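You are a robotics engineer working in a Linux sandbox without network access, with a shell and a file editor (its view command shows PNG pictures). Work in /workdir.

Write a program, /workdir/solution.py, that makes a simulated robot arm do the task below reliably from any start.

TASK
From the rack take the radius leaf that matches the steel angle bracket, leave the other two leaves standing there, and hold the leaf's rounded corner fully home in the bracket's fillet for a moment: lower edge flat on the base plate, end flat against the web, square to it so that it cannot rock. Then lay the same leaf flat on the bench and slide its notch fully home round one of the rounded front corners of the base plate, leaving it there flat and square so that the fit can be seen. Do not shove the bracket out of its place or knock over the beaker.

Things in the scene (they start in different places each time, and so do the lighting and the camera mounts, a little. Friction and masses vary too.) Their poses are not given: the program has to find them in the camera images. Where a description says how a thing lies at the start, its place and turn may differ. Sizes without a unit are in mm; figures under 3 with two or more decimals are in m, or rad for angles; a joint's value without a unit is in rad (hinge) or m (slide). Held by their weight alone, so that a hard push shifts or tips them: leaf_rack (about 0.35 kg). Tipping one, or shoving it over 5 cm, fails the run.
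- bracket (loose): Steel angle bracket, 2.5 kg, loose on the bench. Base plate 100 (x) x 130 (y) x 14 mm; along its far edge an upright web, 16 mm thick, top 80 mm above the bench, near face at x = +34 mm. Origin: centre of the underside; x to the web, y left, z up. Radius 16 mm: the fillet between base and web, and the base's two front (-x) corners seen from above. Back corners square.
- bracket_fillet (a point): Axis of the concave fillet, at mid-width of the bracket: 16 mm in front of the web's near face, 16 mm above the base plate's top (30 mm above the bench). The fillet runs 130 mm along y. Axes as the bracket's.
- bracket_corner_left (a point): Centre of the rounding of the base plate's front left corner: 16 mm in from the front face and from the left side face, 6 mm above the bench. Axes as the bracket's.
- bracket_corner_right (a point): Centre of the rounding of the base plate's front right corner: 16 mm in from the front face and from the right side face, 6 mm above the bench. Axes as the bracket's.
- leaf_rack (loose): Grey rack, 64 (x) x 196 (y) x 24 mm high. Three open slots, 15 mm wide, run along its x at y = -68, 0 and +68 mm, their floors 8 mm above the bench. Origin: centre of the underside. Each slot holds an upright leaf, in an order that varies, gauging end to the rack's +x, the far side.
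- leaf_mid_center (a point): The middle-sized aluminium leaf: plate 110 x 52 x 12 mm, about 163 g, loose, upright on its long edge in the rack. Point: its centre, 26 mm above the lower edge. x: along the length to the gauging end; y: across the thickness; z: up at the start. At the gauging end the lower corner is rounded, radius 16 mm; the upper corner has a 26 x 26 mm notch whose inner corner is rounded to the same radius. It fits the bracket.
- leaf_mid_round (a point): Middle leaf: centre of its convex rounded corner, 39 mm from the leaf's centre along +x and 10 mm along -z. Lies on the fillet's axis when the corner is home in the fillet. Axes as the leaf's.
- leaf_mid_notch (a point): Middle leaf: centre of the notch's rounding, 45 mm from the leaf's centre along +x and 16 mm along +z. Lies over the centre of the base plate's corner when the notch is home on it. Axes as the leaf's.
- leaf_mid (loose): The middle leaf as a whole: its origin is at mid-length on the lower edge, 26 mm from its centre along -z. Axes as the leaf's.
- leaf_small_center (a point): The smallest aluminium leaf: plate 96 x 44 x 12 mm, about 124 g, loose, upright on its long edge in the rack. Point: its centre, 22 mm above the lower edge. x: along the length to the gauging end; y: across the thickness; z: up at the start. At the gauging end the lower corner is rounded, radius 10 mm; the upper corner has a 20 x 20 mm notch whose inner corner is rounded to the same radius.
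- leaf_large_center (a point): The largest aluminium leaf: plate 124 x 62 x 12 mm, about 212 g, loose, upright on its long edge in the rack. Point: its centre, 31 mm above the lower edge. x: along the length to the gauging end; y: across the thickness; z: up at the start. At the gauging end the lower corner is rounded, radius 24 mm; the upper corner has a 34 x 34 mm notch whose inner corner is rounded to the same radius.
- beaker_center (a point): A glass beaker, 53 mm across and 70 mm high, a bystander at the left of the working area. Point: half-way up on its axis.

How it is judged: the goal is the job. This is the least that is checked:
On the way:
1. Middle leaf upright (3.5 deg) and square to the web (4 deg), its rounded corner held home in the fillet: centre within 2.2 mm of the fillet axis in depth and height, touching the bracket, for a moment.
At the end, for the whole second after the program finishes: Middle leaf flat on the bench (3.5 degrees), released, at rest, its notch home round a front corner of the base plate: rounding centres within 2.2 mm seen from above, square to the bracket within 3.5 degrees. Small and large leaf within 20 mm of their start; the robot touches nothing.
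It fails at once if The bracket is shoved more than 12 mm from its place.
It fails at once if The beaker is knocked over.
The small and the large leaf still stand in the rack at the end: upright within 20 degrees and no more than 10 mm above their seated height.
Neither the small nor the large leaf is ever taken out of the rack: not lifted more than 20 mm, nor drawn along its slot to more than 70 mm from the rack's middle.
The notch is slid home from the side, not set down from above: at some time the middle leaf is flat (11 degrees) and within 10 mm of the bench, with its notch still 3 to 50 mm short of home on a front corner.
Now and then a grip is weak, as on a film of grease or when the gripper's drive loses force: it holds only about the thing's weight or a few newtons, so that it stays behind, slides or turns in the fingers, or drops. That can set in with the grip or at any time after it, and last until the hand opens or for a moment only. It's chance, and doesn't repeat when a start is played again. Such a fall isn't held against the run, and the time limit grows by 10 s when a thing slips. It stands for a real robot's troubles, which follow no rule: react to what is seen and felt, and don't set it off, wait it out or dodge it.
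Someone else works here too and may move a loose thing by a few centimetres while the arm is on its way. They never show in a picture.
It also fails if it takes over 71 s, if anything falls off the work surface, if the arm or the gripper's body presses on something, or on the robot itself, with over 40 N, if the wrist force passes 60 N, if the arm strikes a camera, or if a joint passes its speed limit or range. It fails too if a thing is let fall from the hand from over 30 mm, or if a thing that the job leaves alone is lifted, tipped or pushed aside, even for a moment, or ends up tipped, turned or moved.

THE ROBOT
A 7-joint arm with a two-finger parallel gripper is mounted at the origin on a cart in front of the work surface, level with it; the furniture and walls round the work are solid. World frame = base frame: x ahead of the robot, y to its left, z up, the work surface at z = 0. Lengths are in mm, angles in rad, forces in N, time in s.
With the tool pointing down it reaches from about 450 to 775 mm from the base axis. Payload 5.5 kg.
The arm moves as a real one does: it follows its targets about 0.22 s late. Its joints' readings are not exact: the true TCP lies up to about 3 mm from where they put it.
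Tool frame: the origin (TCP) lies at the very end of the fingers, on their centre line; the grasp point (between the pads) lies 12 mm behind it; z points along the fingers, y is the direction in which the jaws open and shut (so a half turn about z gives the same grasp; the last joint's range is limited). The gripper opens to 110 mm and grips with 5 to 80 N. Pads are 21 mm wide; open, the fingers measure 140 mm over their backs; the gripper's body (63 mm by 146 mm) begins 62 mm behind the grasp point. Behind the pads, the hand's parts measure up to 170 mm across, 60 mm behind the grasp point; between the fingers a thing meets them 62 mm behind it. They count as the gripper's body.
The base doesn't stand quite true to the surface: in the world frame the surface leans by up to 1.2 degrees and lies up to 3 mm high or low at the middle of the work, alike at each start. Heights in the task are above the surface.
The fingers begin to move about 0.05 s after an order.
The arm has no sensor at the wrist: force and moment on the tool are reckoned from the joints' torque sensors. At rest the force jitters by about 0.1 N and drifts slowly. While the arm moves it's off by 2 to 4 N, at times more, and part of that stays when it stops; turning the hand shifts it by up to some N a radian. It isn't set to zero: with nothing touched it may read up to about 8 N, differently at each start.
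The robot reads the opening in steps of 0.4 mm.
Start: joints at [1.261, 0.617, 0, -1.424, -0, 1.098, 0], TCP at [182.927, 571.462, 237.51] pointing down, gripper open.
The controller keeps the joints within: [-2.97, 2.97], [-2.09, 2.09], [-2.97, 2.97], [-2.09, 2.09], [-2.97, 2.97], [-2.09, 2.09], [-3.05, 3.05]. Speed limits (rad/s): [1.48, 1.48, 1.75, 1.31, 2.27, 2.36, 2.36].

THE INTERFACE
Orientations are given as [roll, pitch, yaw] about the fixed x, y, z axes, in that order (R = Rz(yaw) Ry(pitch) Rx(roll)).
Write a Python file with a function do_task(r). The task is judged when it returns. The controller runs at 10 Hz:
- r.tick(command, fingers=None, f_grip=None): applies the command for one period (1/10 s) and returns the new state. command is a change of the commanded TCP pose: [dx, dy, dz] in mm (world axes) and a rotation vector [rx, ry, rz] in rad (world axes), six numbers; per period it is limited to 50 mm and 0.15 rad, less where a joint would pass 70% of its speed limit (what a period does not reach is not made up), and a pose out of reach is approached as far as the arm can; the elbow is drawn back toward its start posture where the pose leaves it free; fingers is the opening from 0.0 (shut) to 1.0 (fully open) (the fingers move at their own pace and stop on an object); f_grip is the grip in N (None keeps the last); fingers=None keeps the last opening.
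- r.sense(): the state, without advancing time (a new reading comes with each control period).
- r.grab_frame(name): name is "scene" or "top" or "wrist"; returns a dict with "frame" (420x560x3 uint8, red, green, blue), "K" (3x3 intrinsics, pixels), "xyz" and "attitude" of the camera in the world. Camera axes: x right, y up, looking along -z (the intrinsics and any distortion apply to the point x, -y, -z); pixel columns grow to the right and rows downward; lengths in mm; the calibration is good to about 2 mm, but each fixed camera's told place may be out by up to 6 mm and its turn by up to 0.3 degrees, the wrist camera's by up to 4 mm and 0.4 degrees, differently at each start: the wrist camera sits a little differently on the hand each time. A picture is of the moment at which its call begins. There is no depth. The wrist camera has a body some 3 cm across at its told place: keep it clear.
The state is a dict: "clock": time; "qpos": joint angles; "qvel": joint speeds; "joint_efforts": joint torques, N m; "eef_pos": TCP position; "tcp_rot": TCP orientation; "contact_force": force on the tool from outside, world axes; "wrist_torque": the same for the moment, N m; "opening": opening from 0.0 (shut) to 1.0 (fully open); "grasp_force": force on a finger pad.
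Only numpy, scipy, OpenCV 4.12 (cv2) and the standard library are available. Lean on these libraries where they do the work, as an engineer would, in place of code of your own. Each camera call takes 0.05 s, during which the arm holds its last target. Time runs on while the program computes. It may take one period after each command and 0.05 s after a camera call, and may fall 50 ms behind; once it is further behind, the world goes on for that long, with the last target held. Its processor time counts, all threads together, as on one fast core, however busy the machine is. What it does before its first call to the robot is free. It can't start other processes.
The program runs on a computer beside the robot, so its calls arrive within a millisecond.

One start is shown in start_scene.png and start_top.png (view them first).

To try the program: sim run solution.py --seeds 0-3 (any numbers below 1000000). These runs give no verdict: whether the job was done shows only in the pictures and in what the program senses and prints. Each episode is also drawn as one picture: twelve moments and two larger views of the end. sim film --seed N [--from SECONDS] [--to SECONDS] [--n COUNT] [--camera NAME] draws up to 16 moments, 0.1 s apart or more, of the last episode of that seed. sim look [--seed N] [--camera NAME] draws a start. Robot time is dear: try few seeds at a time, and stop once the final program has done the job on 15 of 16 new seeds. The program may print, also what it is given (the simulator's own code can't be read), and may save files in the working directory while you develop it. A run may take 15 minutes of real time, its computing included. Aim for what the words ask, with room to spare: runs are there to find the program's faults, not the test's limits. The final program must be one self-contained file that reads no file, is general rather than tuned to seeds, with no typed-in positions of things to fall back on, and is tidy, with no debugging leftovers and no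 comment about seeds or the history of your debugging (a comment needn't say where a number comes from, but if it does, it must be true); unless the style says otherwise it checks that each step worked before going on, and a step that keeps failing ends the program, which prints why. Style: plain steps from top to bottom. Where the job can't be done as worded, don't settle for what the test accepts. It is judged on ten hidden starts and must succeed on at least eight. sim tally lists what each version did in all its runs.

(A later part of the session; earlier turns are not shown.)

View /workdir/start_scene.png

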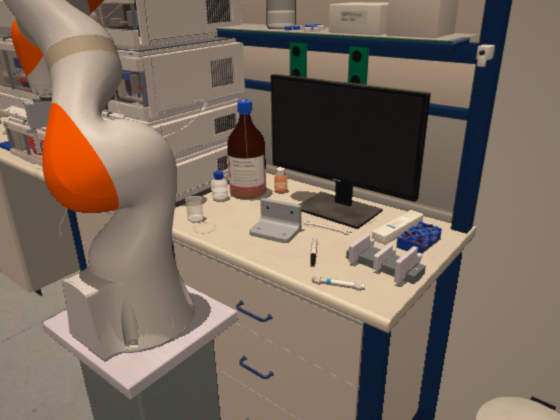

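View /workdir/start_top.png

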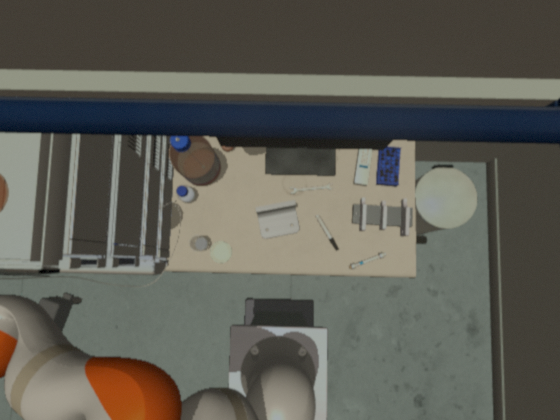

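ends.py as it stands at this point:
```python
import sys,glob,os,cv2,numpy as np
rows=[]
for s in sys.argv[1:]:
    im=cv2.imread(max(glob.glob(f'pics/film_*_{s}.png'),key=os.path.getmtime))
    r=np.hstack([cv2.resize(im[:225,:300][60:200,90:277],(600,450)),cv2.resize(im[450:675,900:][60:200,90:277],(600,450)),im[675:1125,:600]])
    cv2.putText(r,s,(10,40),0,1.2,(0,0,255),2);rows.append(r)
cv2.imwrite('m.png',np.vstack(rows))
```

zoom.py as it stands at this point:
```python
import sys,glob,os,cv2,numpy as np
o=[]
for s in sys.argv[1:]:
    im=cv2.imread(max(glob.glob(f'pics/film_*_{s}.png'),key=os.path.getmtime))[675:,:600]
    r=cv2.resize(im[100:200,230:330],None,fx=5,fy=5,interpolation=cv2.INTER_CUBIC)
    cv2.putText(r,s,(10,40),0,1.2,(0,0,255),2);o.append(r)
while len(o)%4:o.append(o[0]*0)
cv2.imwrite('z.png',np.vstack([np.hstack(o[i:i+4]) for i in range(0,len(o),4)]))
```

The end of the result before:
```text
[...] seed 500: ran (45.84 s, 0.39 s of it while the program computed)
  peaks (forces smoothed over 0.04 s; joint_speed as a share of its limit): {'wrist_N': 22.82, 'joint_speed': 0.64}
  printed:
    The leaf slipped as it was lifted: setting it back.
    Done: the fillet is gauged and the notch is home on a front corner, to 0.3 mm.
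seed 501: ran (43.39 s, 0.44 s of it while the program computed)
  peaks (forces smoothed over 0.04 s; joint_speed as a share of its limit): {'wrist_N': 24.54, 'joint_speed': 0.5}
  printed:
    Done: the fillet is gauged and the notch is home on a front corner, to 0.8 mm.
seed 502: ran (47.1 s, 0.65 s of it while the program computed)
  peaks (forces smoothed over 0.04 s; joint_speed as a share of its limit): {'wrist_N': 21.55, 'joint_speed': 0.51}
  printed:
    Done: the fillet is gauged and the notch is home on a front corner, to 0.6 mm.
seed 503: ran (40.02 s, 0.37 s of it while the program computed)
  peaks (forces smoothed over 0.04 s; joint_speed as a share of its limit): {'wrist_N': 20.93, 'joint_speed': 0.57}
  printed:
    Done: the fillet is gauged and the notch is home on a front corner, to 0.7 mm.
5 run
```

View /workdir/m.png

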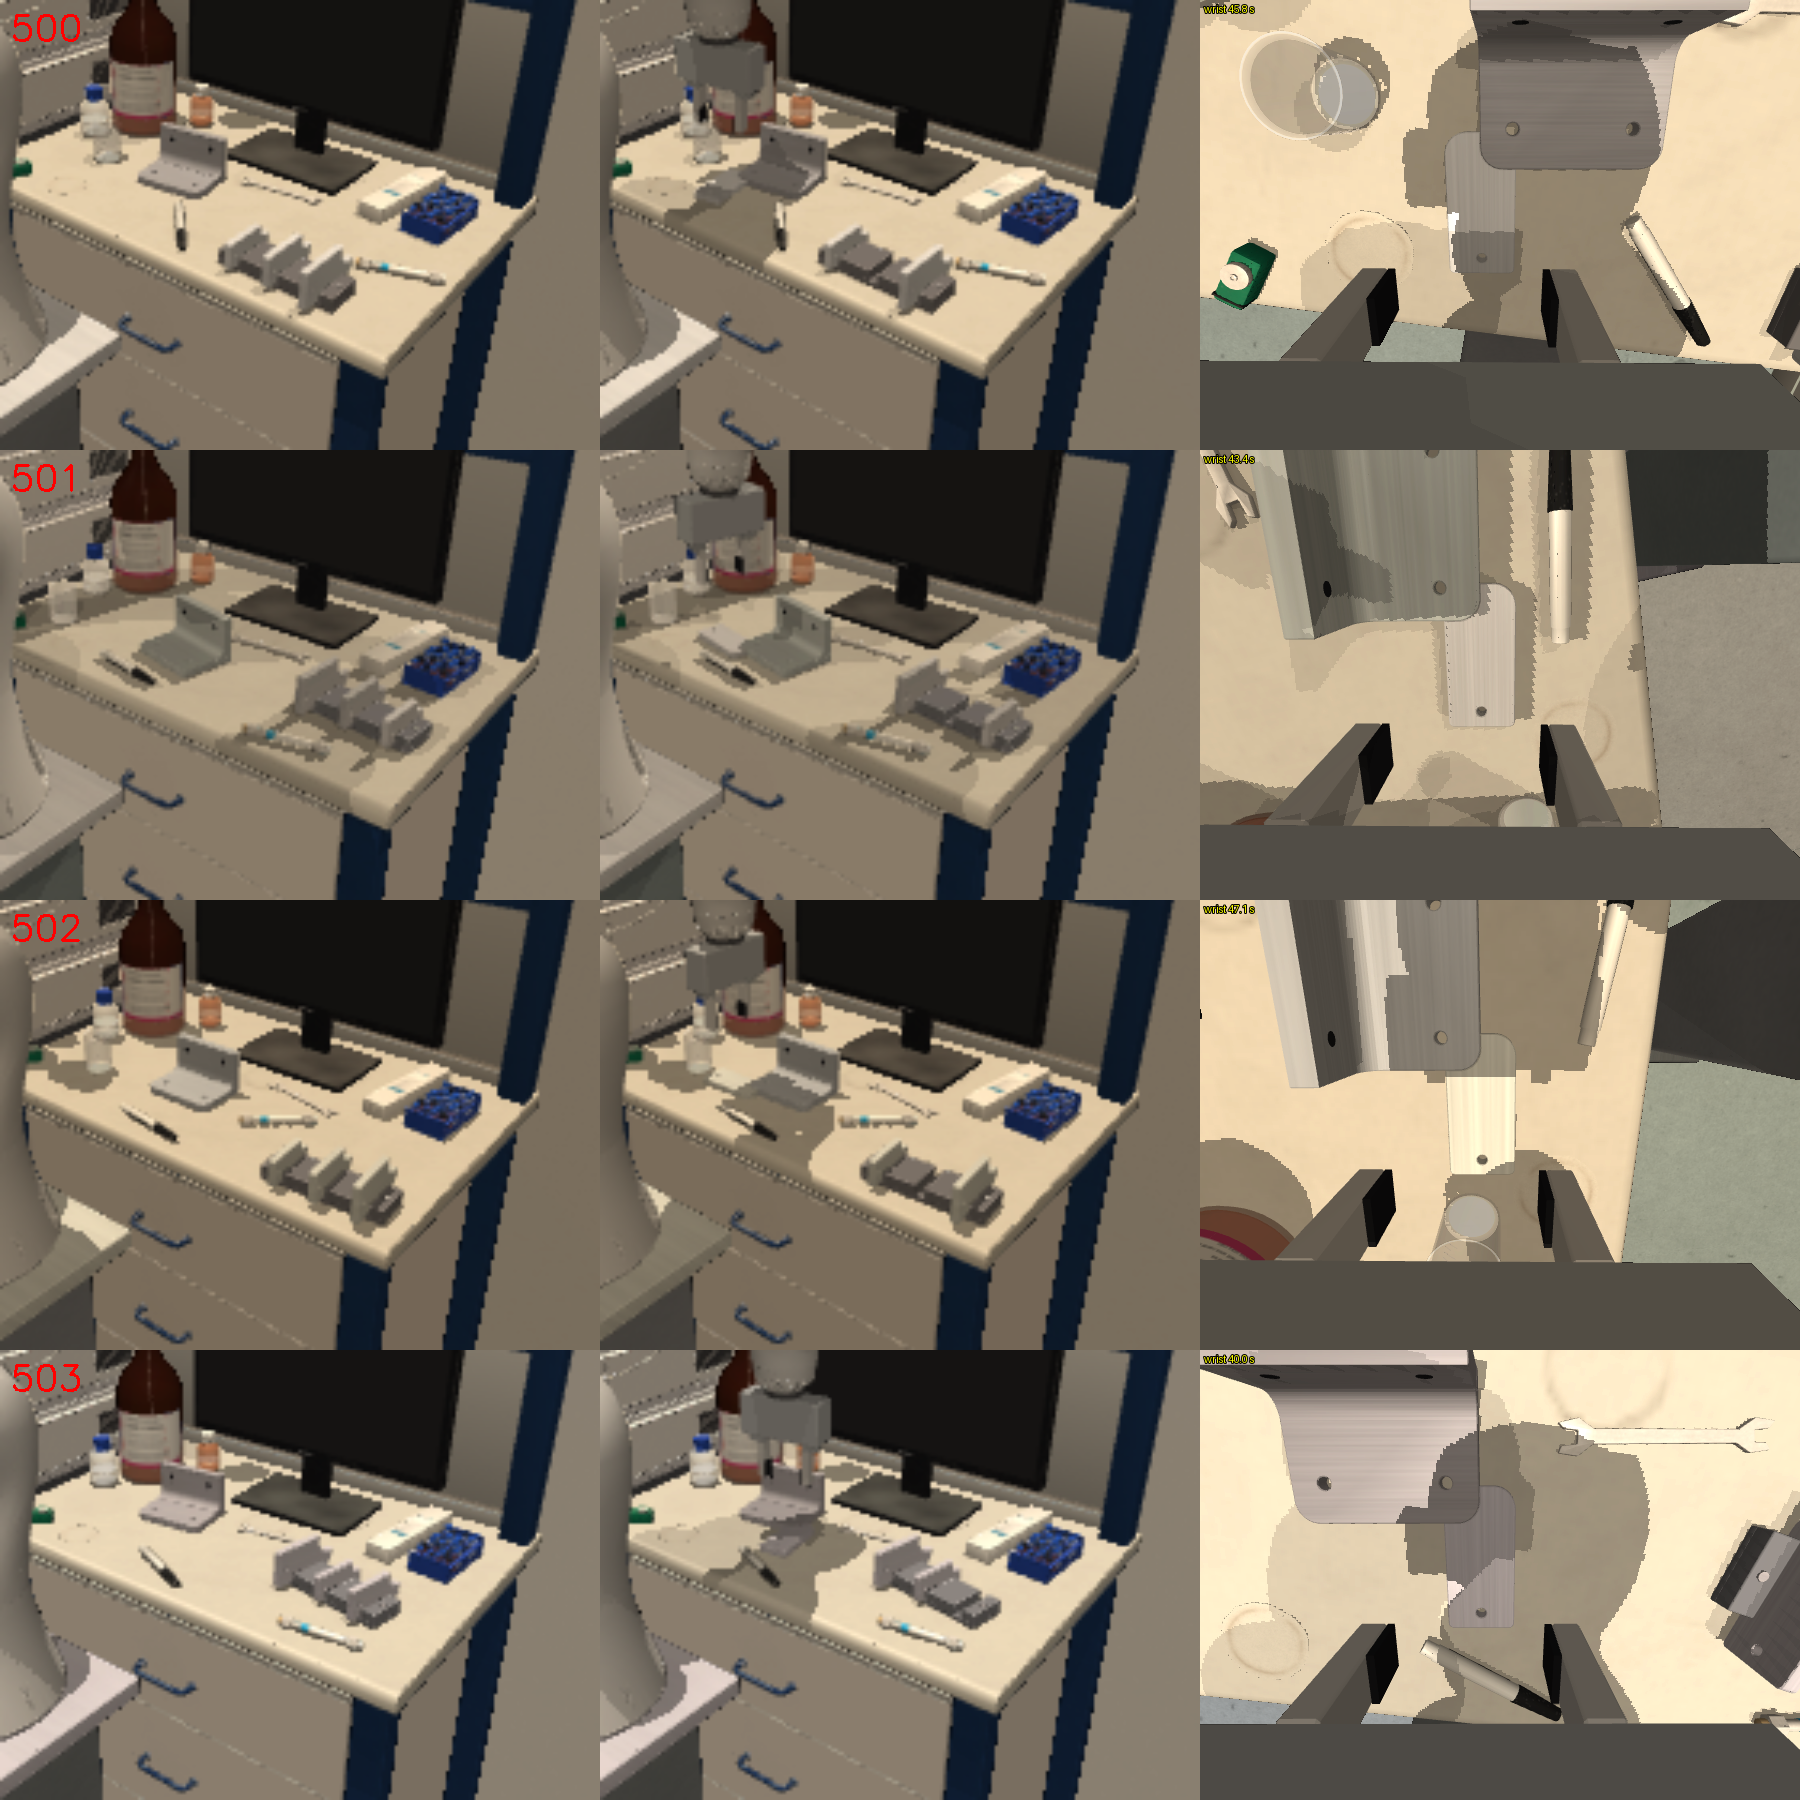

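```bash
cd /workdir && sim run solution.py --seeds 504-507 | grep -v drawn; python3 ends.py 504 505 506 507
```

View /workdir/m.png

```text
seed 504: ran (38.66 s, 0.61 s of it while the program computed)
  peaks (forces smoothed over 0.04 s; joint_speed as a share of its limit): {'wrist_N': 23.53, 'joint_speed': 0.67}
  printed:
    Done: the fillet is gauged and the notch is home on a front corner, to 0.5 mm.
seed 505: ran (46.18 s, 0.62 s of it while the program computed)
  peaks (forces smoothed over 0.04 s; joint_speed as a share of its limit): {'wrist_N': 19.39, 'joint_speed': 0.5}
  printed:
    Done: the fillet is gauged and the notch is home on a front corner, to 1.5 mm.
seed 506: ran (38.84 s, 0.39 s of it while the program computed)
  peaks (forces smoothed over 0.04 s; joint_speed as a share of its limit): {'wrist_N': 24.71, 'joint_speed': 0.59}
  printed:
    Done: the fillet is gauged and the notch is home on a front corner, to 0.3 mm.
seed 507: ran (42.8 s, 0.45 s of it while the program computed)
  peaks (forces smoothed over 0.04 s; joint_speed as a share of its limit): {'wrist_N': 23.5, 'joint_speed': 0.53}
  printed:
    Done: the fillet is gauged and the notch is home on a front corner, to 0.9 mm.
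4 run
```

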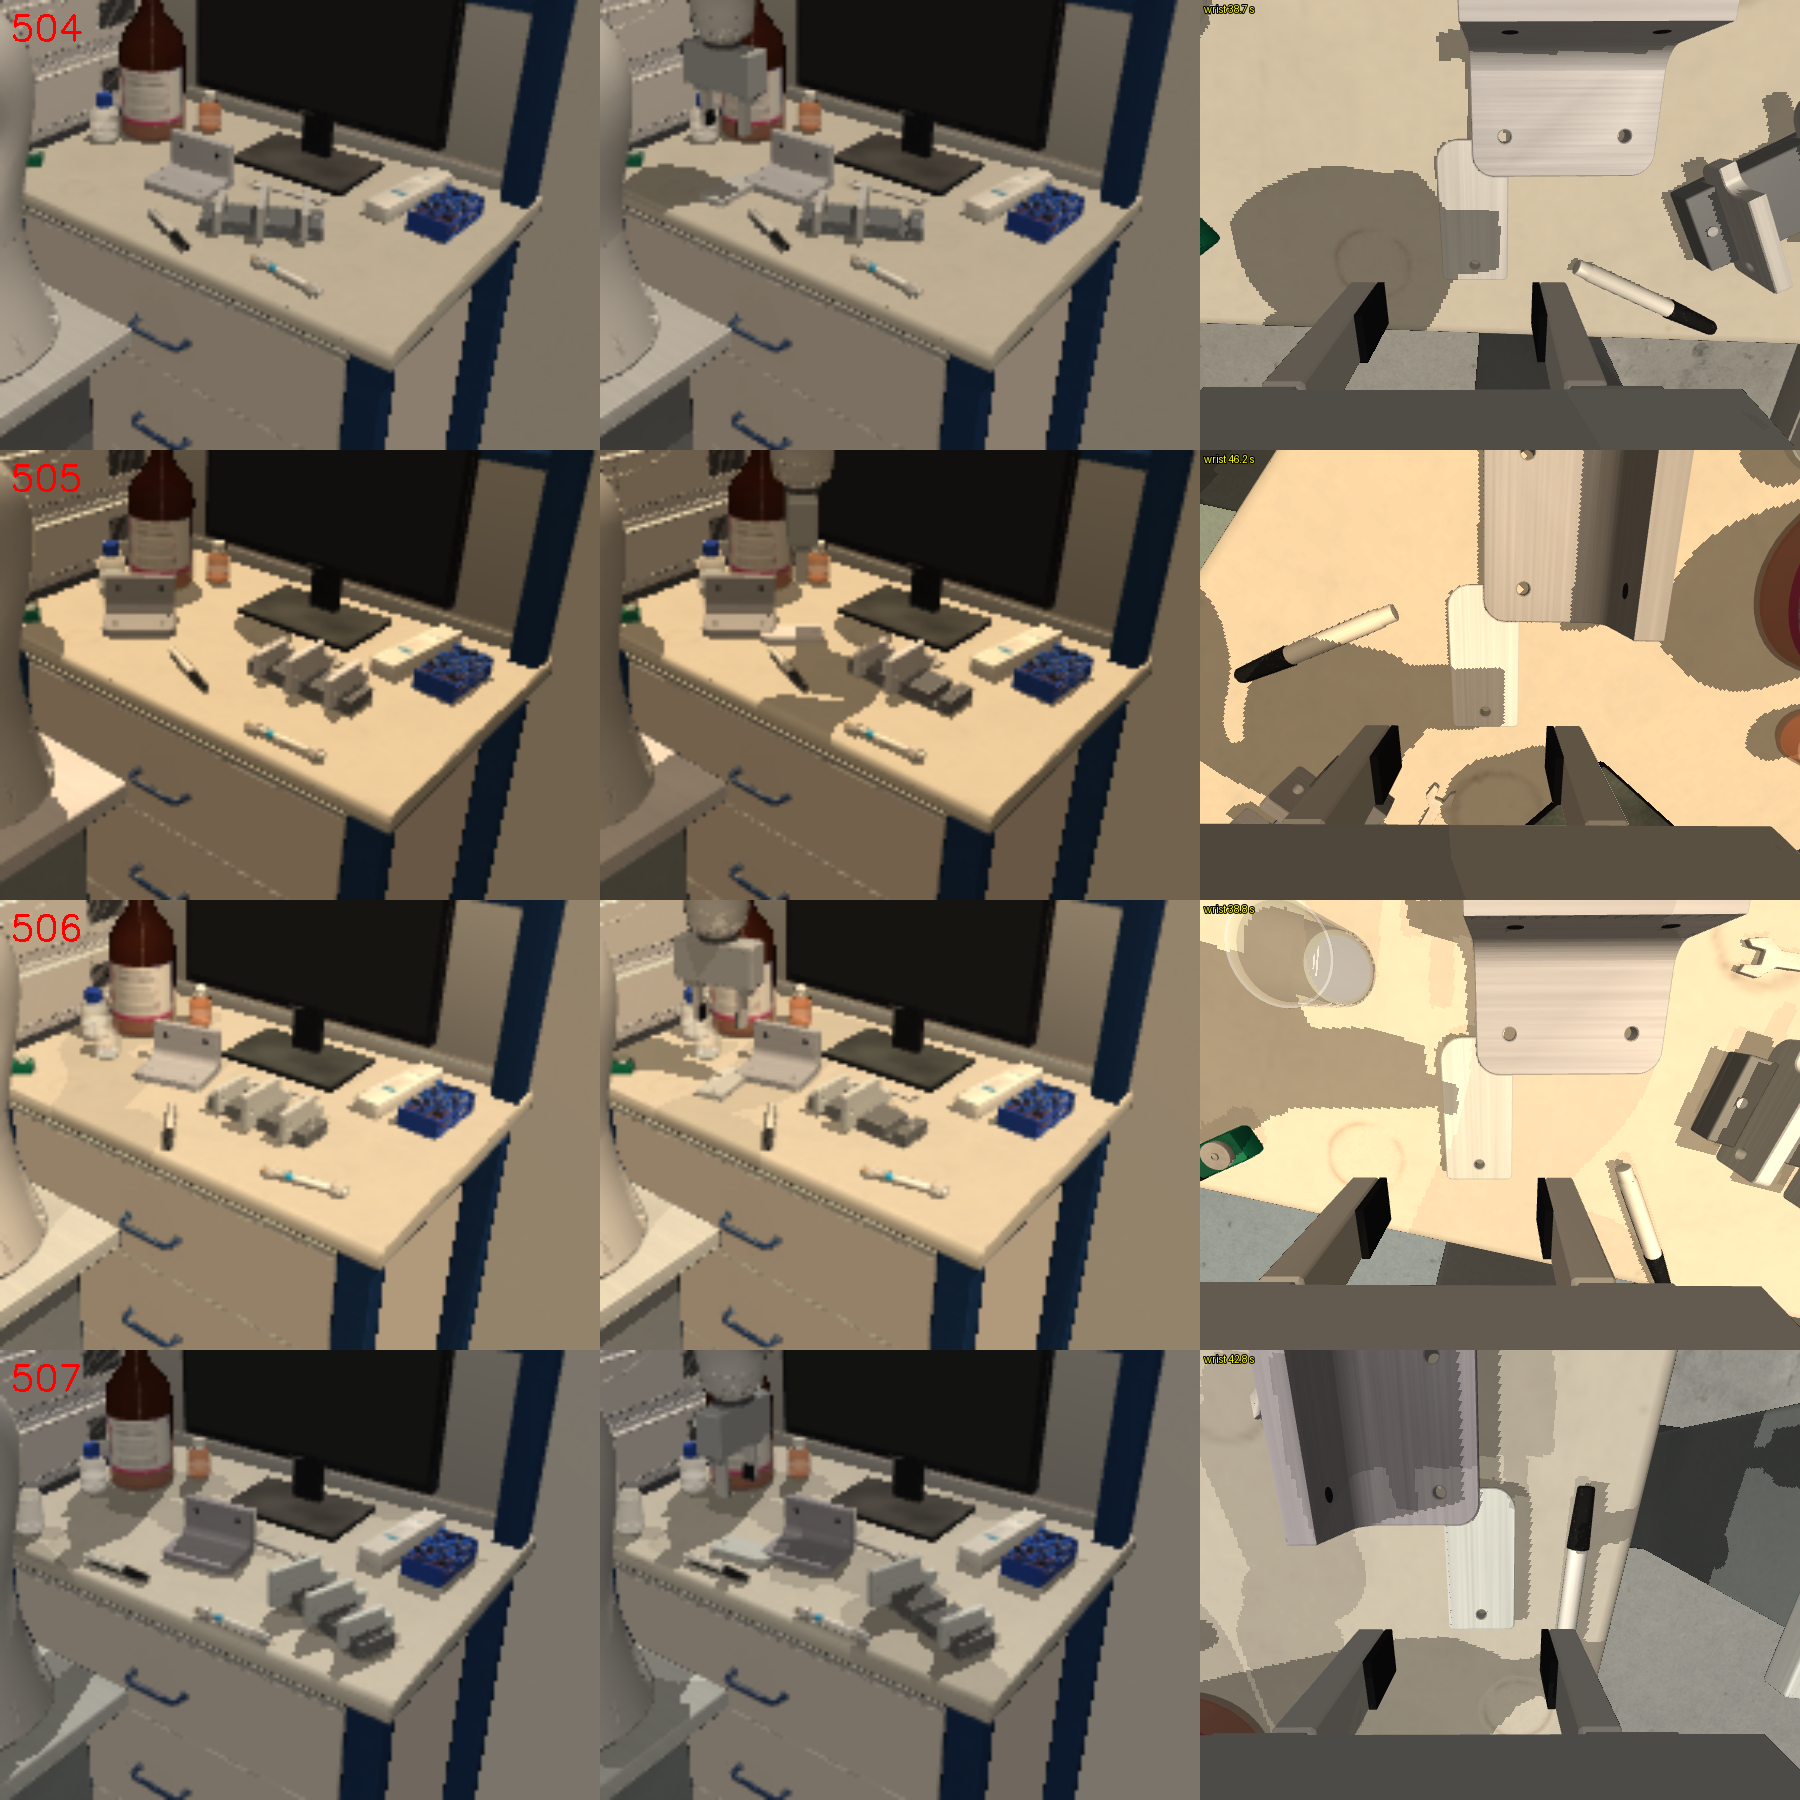

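```bash
cd /workdir && sim run solution.py --seeds 508-511 | grep -v drawn; python3 ends.py 508 509 510 511
```

View /workdir/m.png

```text
seed 508: ran (43.35 s, 0.8 s of it while the program computed)
  peaks (forces smoothed over 0.04 s; joint_speed as a share of its limit): {'wrist_N': 25.8, 'joint_speed': 0.48}
  printed:
    Done: the fillet is gauged and the notch is home on a front corner, to 0.8 mm.
seed 509: ran (44.63 s, 0.38 s of it while the program computed)
  peaks (forces smoothed over 0.04 s; joint_speed as a share of its limit): {'wrist_N': 25.77, 'joint_speed': 0.65}
  printed:
    Done: the fillet is gauged and the notch is home on a front corner, to 0.2 mm.
seed 510: ran (38.95 s, 0.4 s of it while the program computed)
  peaks (forces smoothed over 0.04 s; joint_speed as a share of its limit): {'wrist_N': 23.53, 'joint_speed': 0.67}
  printed:
    Done: the fillet is gauged and the notch is home on a front corner, to 1.0 mm.
seed 511: ran (39.43 s, 0.48 s of it while the program computed)
  peaks (forces smoothed over 0.04 s; joint_speed as a share of its limit): {'wrist_N': 22.23, 'joint_speed': 0.58}
  printed:
    Done: the fillet is gauged and the notch is home on a front corner, to 0.8 mm.
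4 run
```

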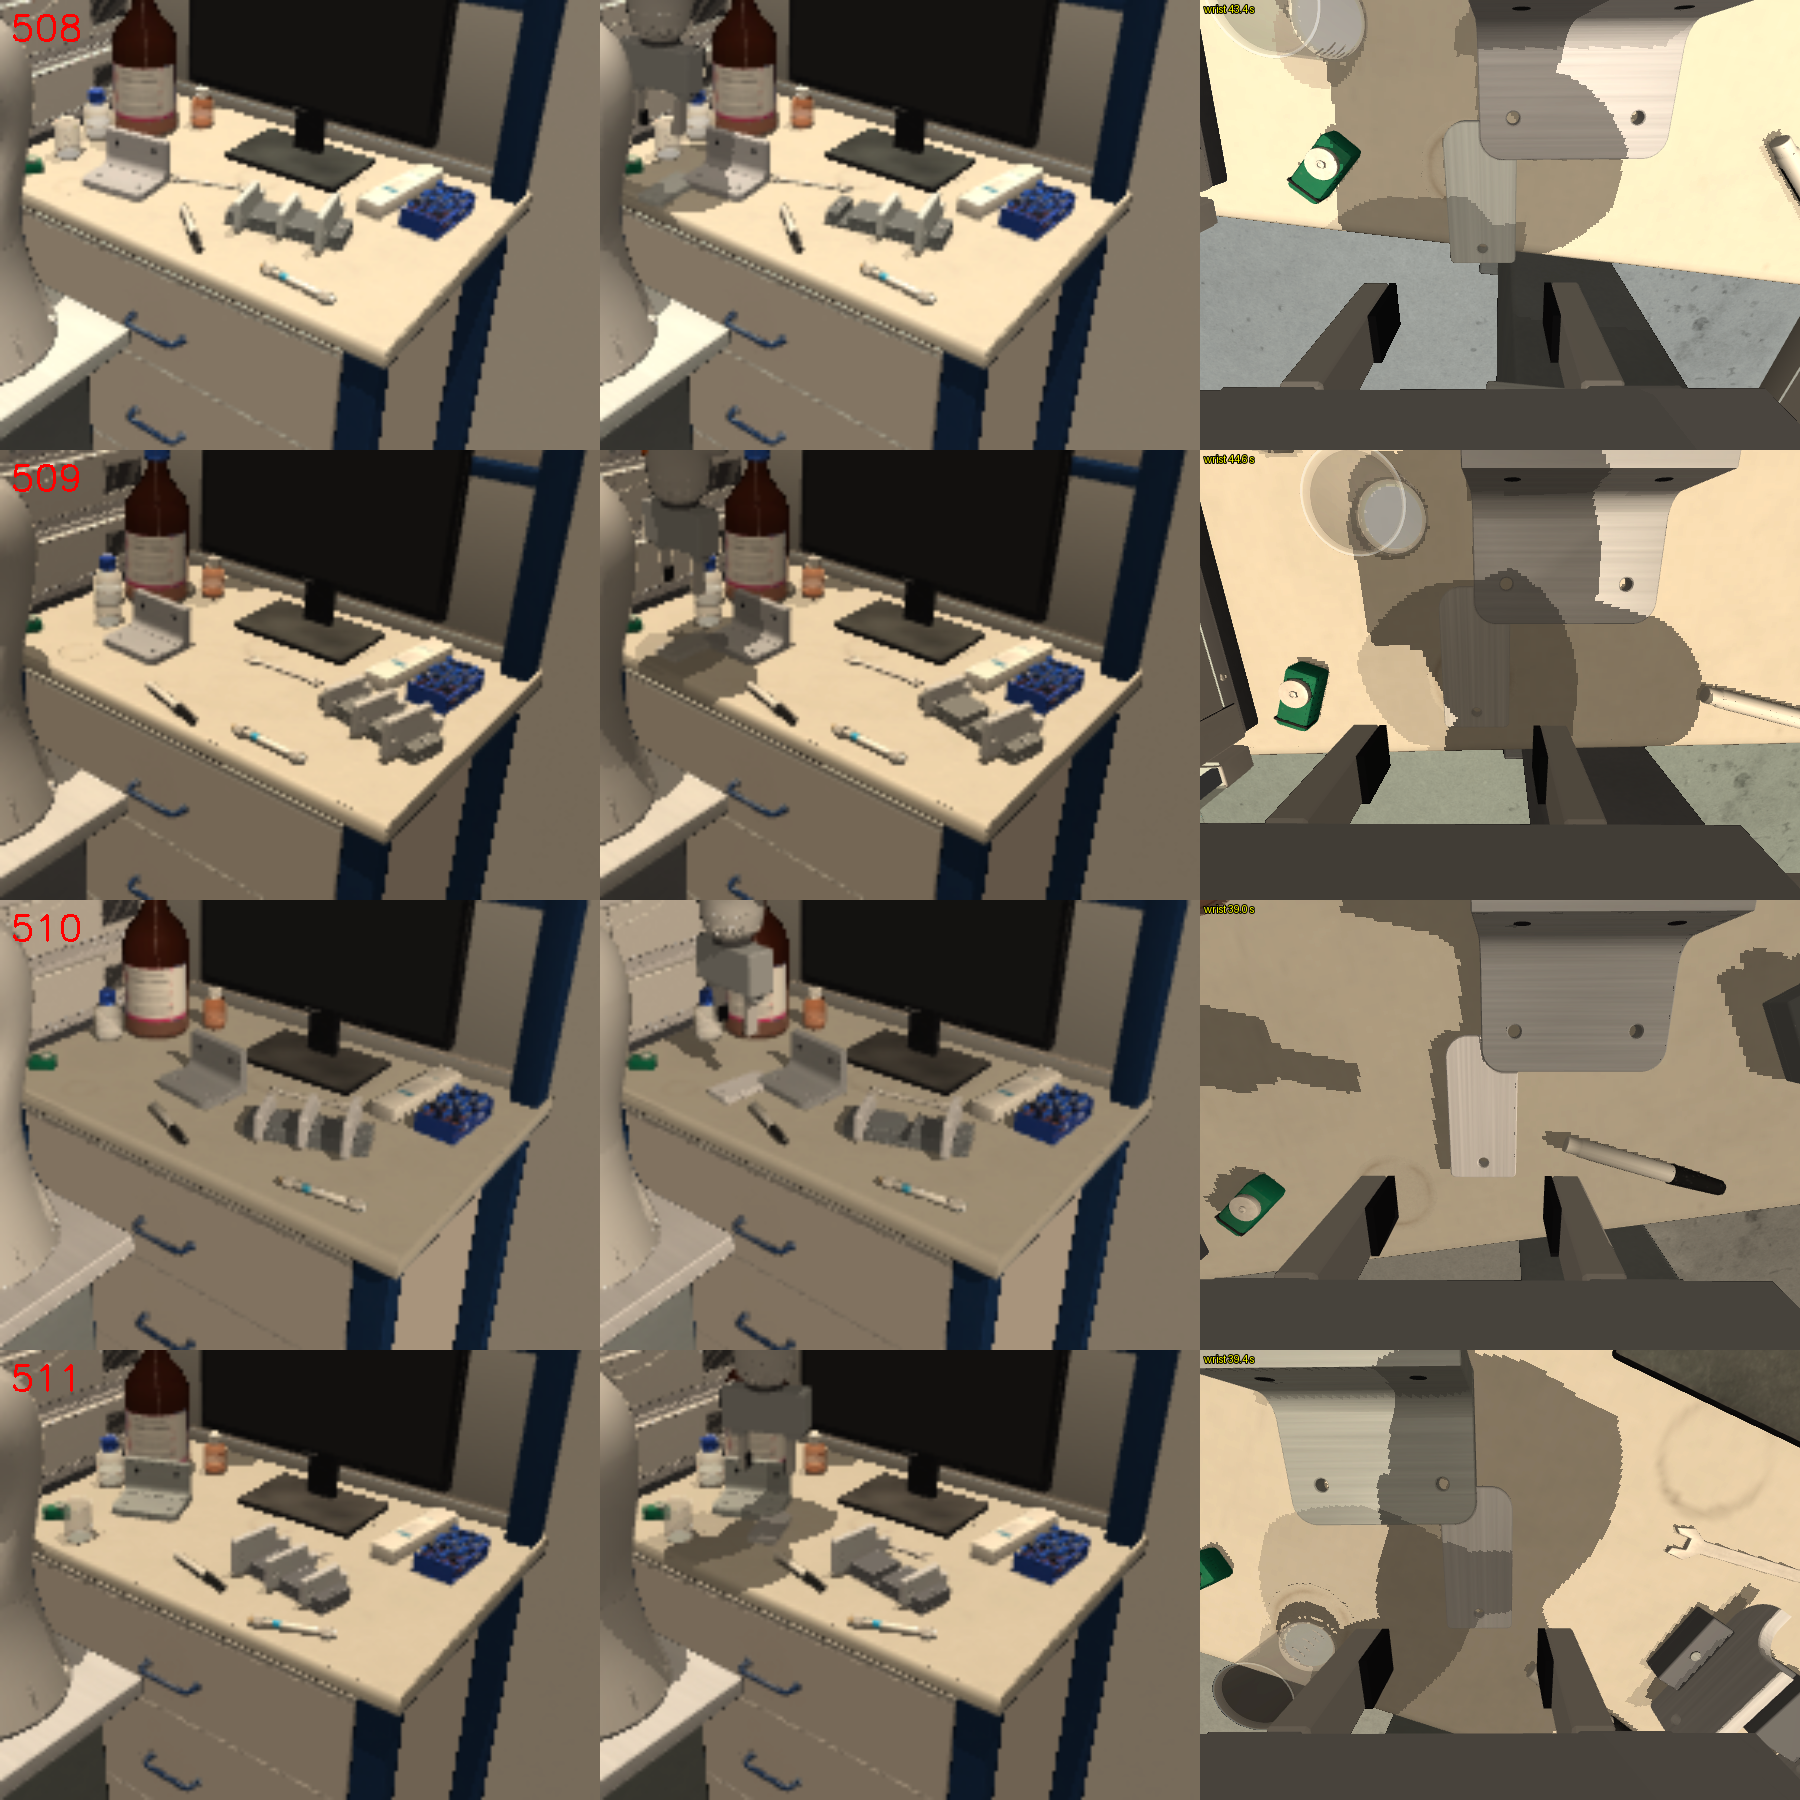

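```bash
cd /workdir && sim run solution.py --seeds 512-515 | grep -v drawn; python3 ends.py 512 513 514 515; python3 zoom.py $(seq 500 515); md5sum solution.py; sim tally | tail -25
```

View /workdir/m.png

View /workdir/z.png

```text
seed 512: ran (44.08 s, 0.47 s of it while the program computed)
  peaks (forces smoothed over 0.04 s; joint_speed as a share of its limit): {'wrist_N': 23.06, 'joint_speed': 0.55}
  printed:
    The leaf slipped as it was lifted: setting it back.
    Done: the fillet is gauged and the notch is home on a front corner, to 1.0 mm.
seed 513: ran (43.35 s, 0.45 s of it while the program computed)
  peaks (forces smoothed over 0.04 s; joint_speed as a share of its limit): {'wrist_N': 21.24, 'joint_speed': 0.49}
  printed:
    The leaf slipped as it was lifted: setting it back.
    Done: the fillet is gauged and the notch is home on a front corner, to 1.1 mm.
seed 514: ran (41.98 s, 0.53 s of it while the program computed)
  peaks (forces smoothed over 0.04 s; joint_speed as a share of its limit): {'wrist_N': 22.08, 'joint_speed': 0.51}
  printed:
    Done: the fillet is gauged and the notch is home on a front corner, to 1.2 mm.
seed 515: ran (40.4 s, 0.65 s of it while the program computed)
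  peaks (forces smoothed over 0.04 s; joint_speed as a share of its limit): {'wrist_N': 22.58, 'joint_speed': 0.51}
  printed:
    Done: the fillet is gauged and the notch is home on a front corner, to 0.7 mm.
4 run
89c103055cc3de81d46ef557a6931b2d  solution.py
versions 1-11: 26 runs
version 12, run2.py: 1 runs, on seeds 8; peak wrist force 25 N, highest fall 0 mm, largest shift of a thing to be left alone 0 mm
version 13, run1.py: 6 runs, on seeds 100-105; peak wrist force 24 N, highest fall 0 mm, largest shift of a thing to be left alone 29 mm
version 14, run1.py: 8 runs, on seeds 101,106-112; peak wrist force 25 N, highest fall 0 mm, largest shift of a thing to be left alone 0 mm
version 15, run2.py: 1 runs, on seeds 8; peak wrist force 24 N, highest fall 0 mm, largest shift of a thing to be left alone 0 mm
version 16, solution.py: 12 runs, on seeds 200-211; peak wrist force 25 N, highest fall 0 mm, largest shift of a thing to be left alone 0 mm
version 17, run1.py: 4 runs, on seeds 200,205,211; peak wrist force 25 N, highest fall 0 mm, largest shift of a thing to be left alone 0 mm
version 18, run3.py: 1 runs, on seeds 200; peak wrist force 21 N, highest fall 0 mm, largest shift of a thing to be left alone 0 mm
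version 19, run1.py: 2 runs, on seeds 211,302; peak wrist force 25 N, highest fall 0 mm, largest shift of a thing to be left alone 0 mm
version 20, solution.py: 4 runs, on seeds 300-303; peak wrist force 26 N, highest fall 0 mm, largest shift of a thing to be left alone 0 mm
version 21, run3.py: 32 runs, on seeds 400-431; peak wrist force 0 N, highest fall 0 mm, largest shift of a thing to be left alone 0 mm
version 22, run1.py: 1 runs, on seeds 423; peak wrist force 24 N, highest fall 0 mm, largest shift of a thing to be left alone 0 mm
version 23, solution.py as it stands: 17 runs, on seeds 302,500-515; peak wrist force 26 N, highest fall 0 mm, largest shift of a thing to be left alone 0 mm
```

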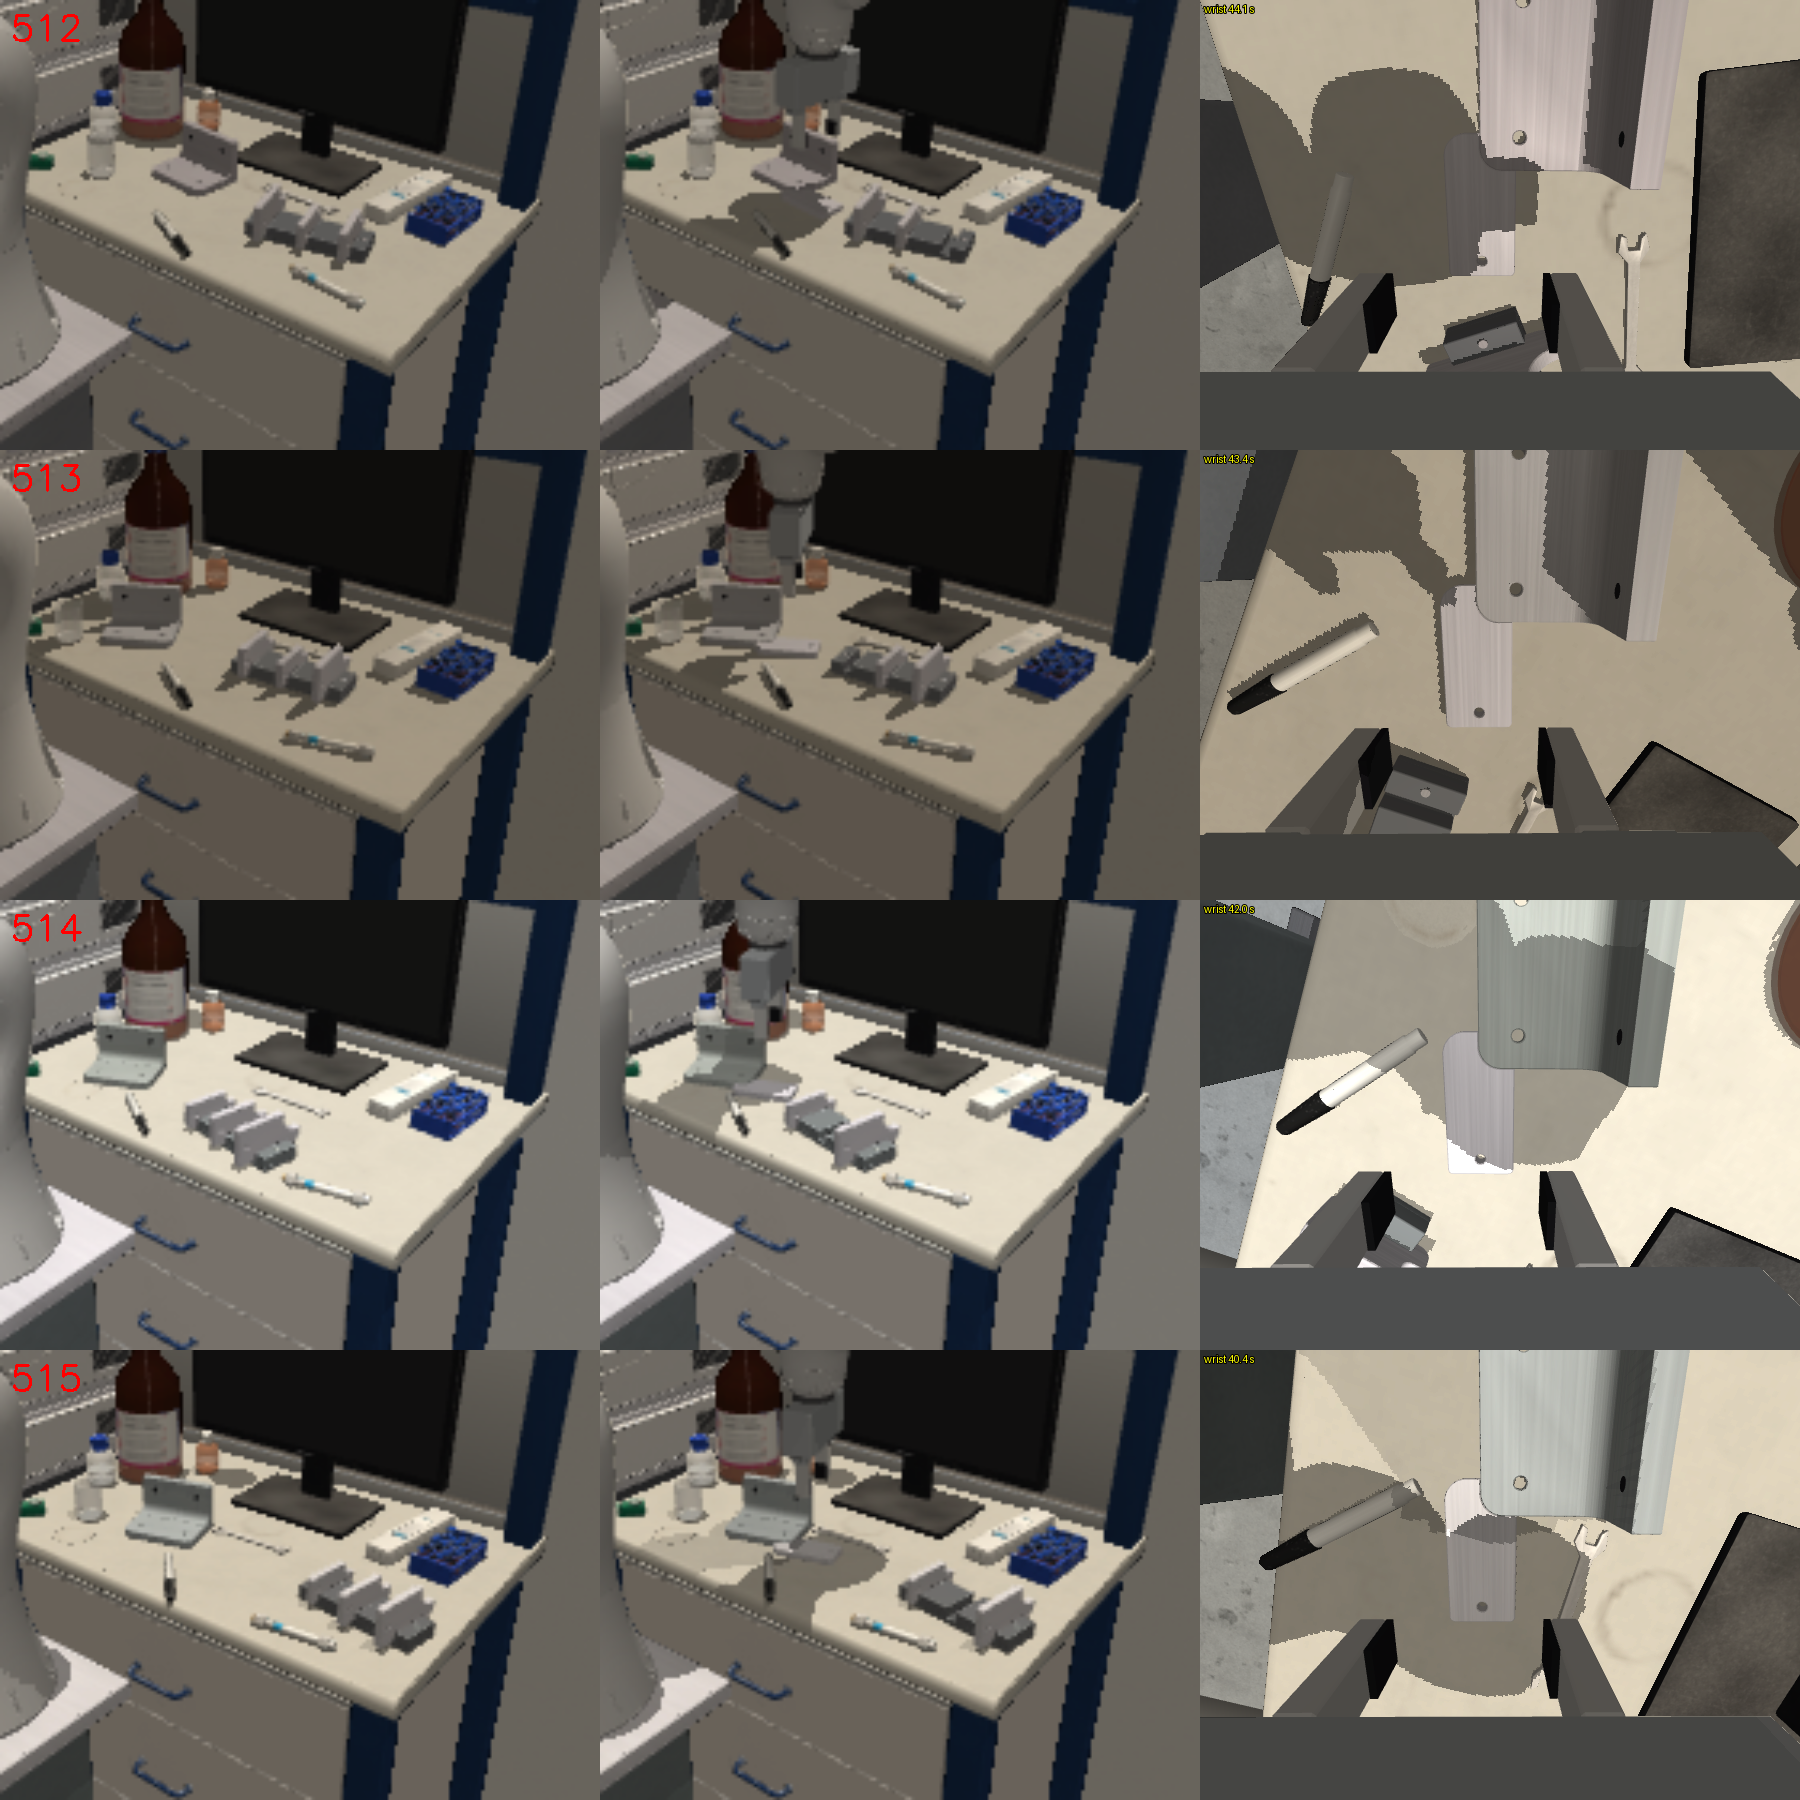

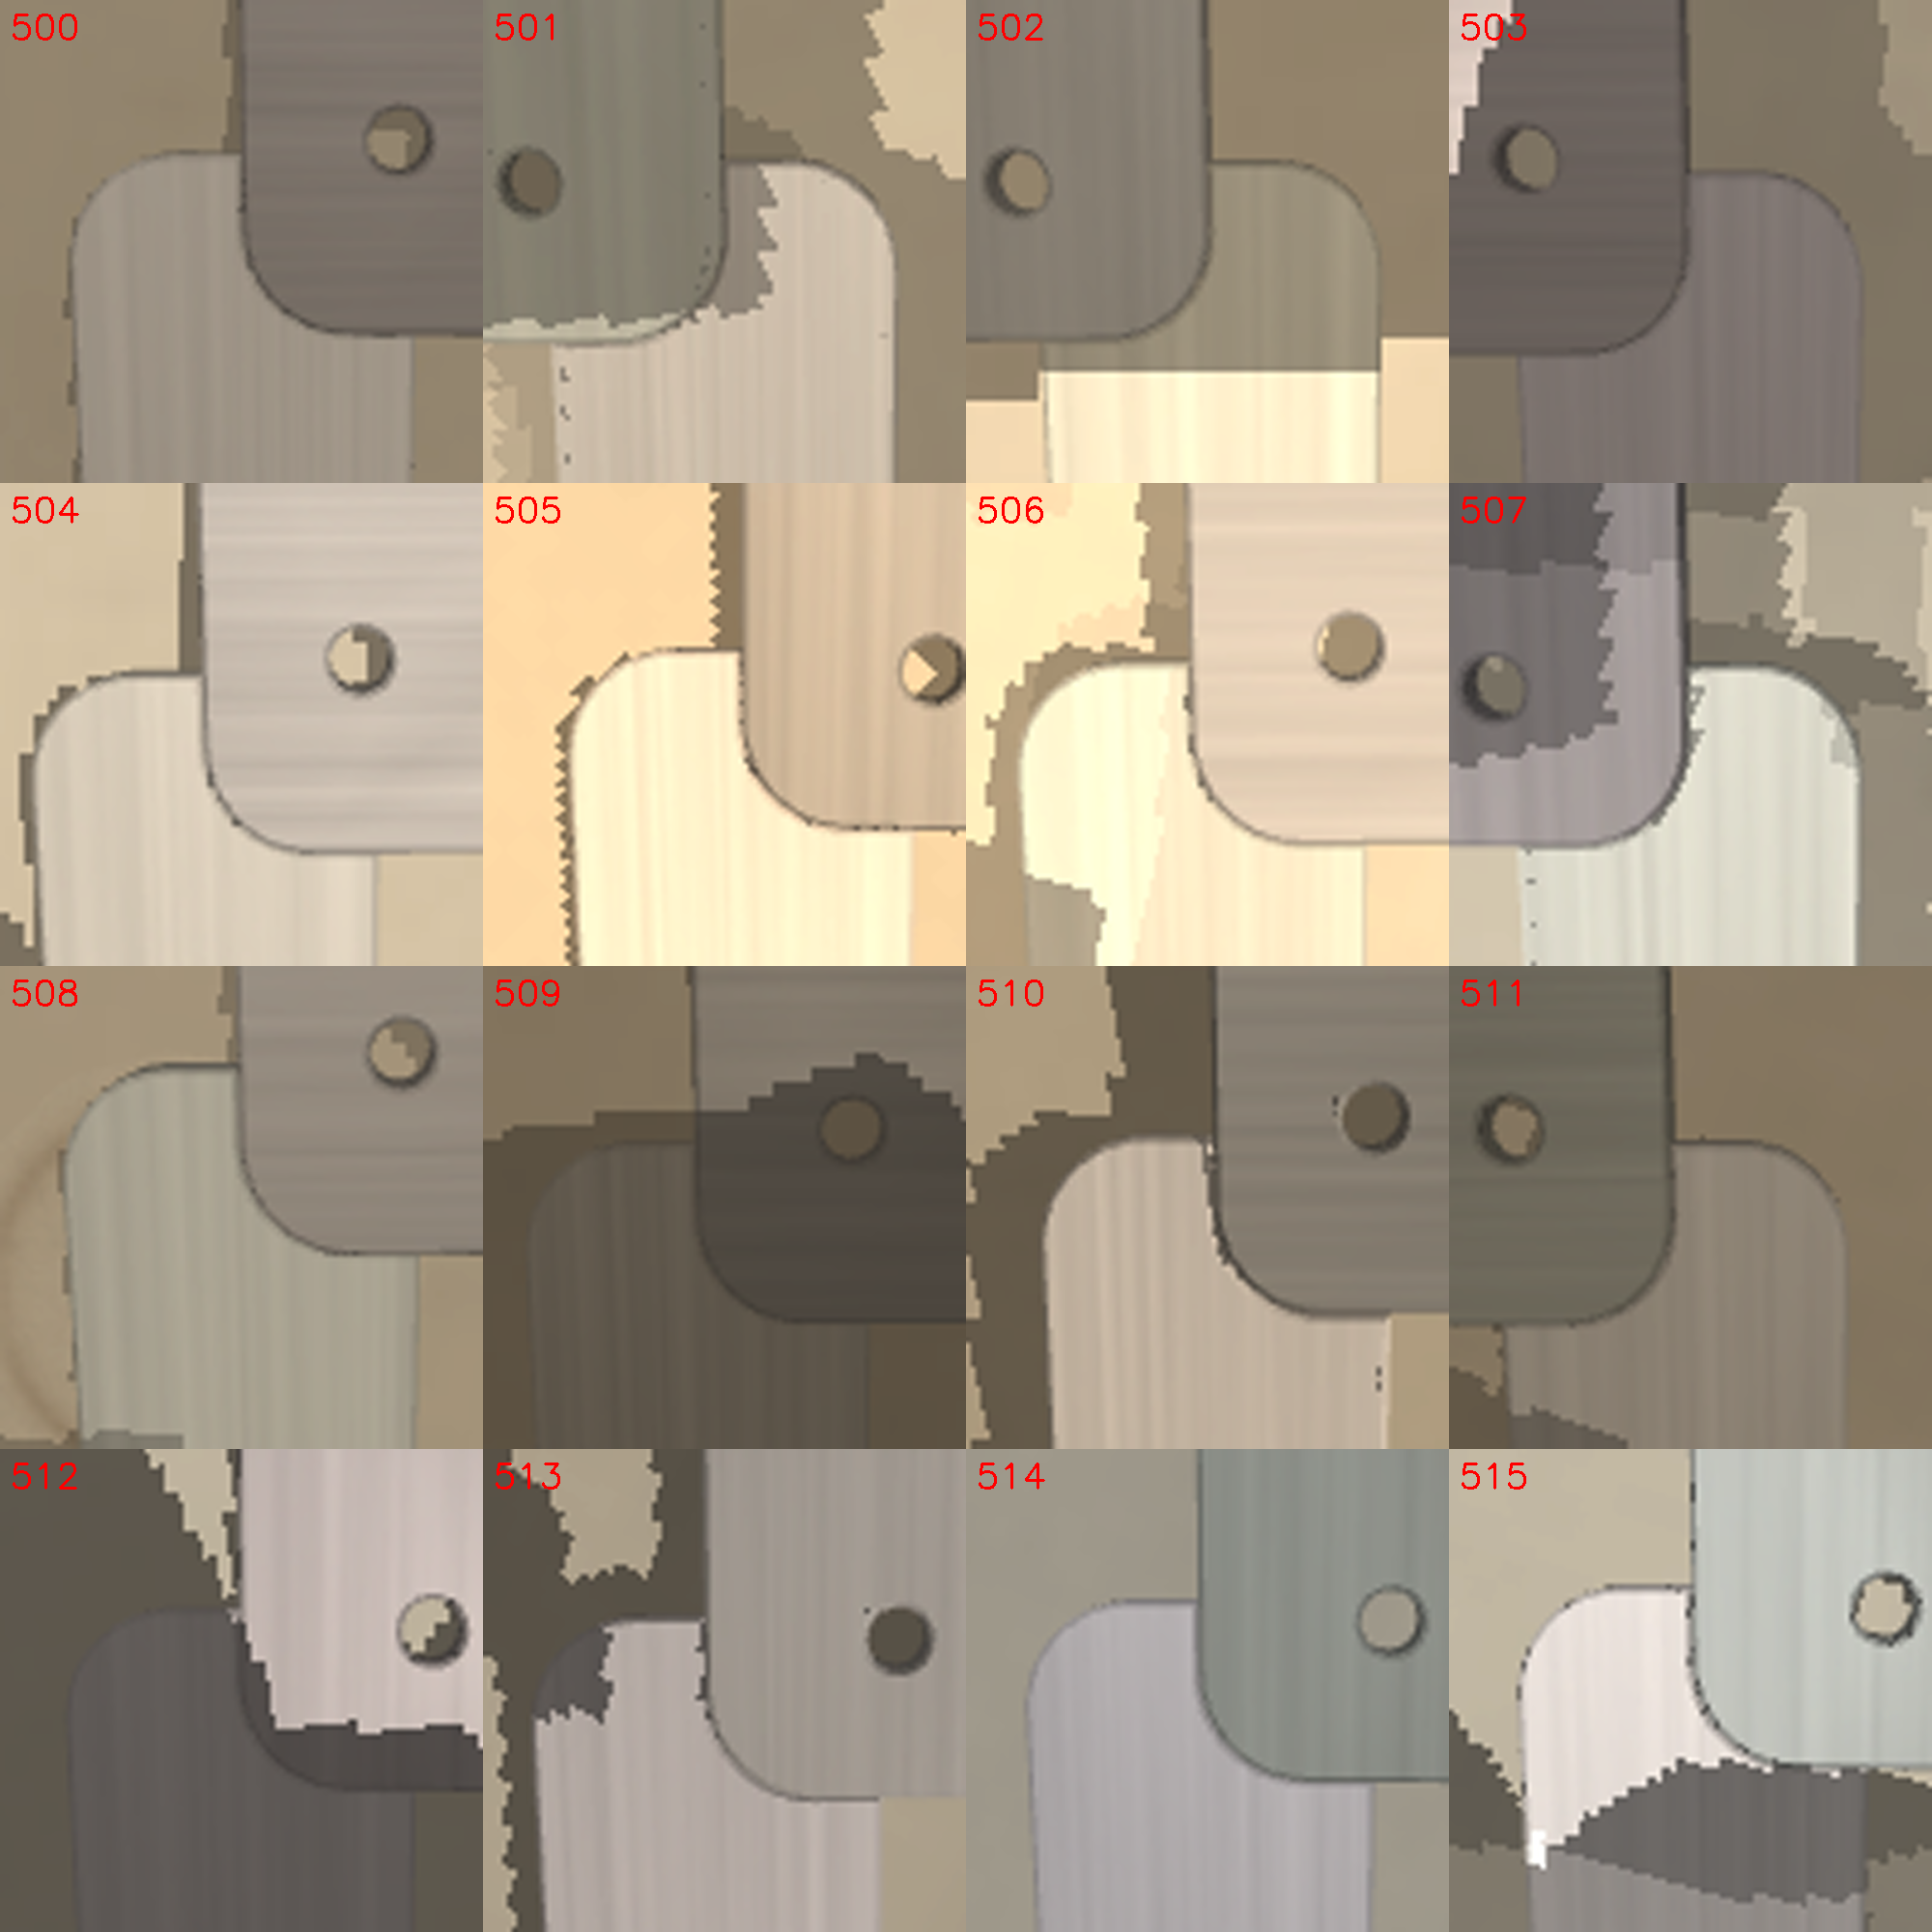

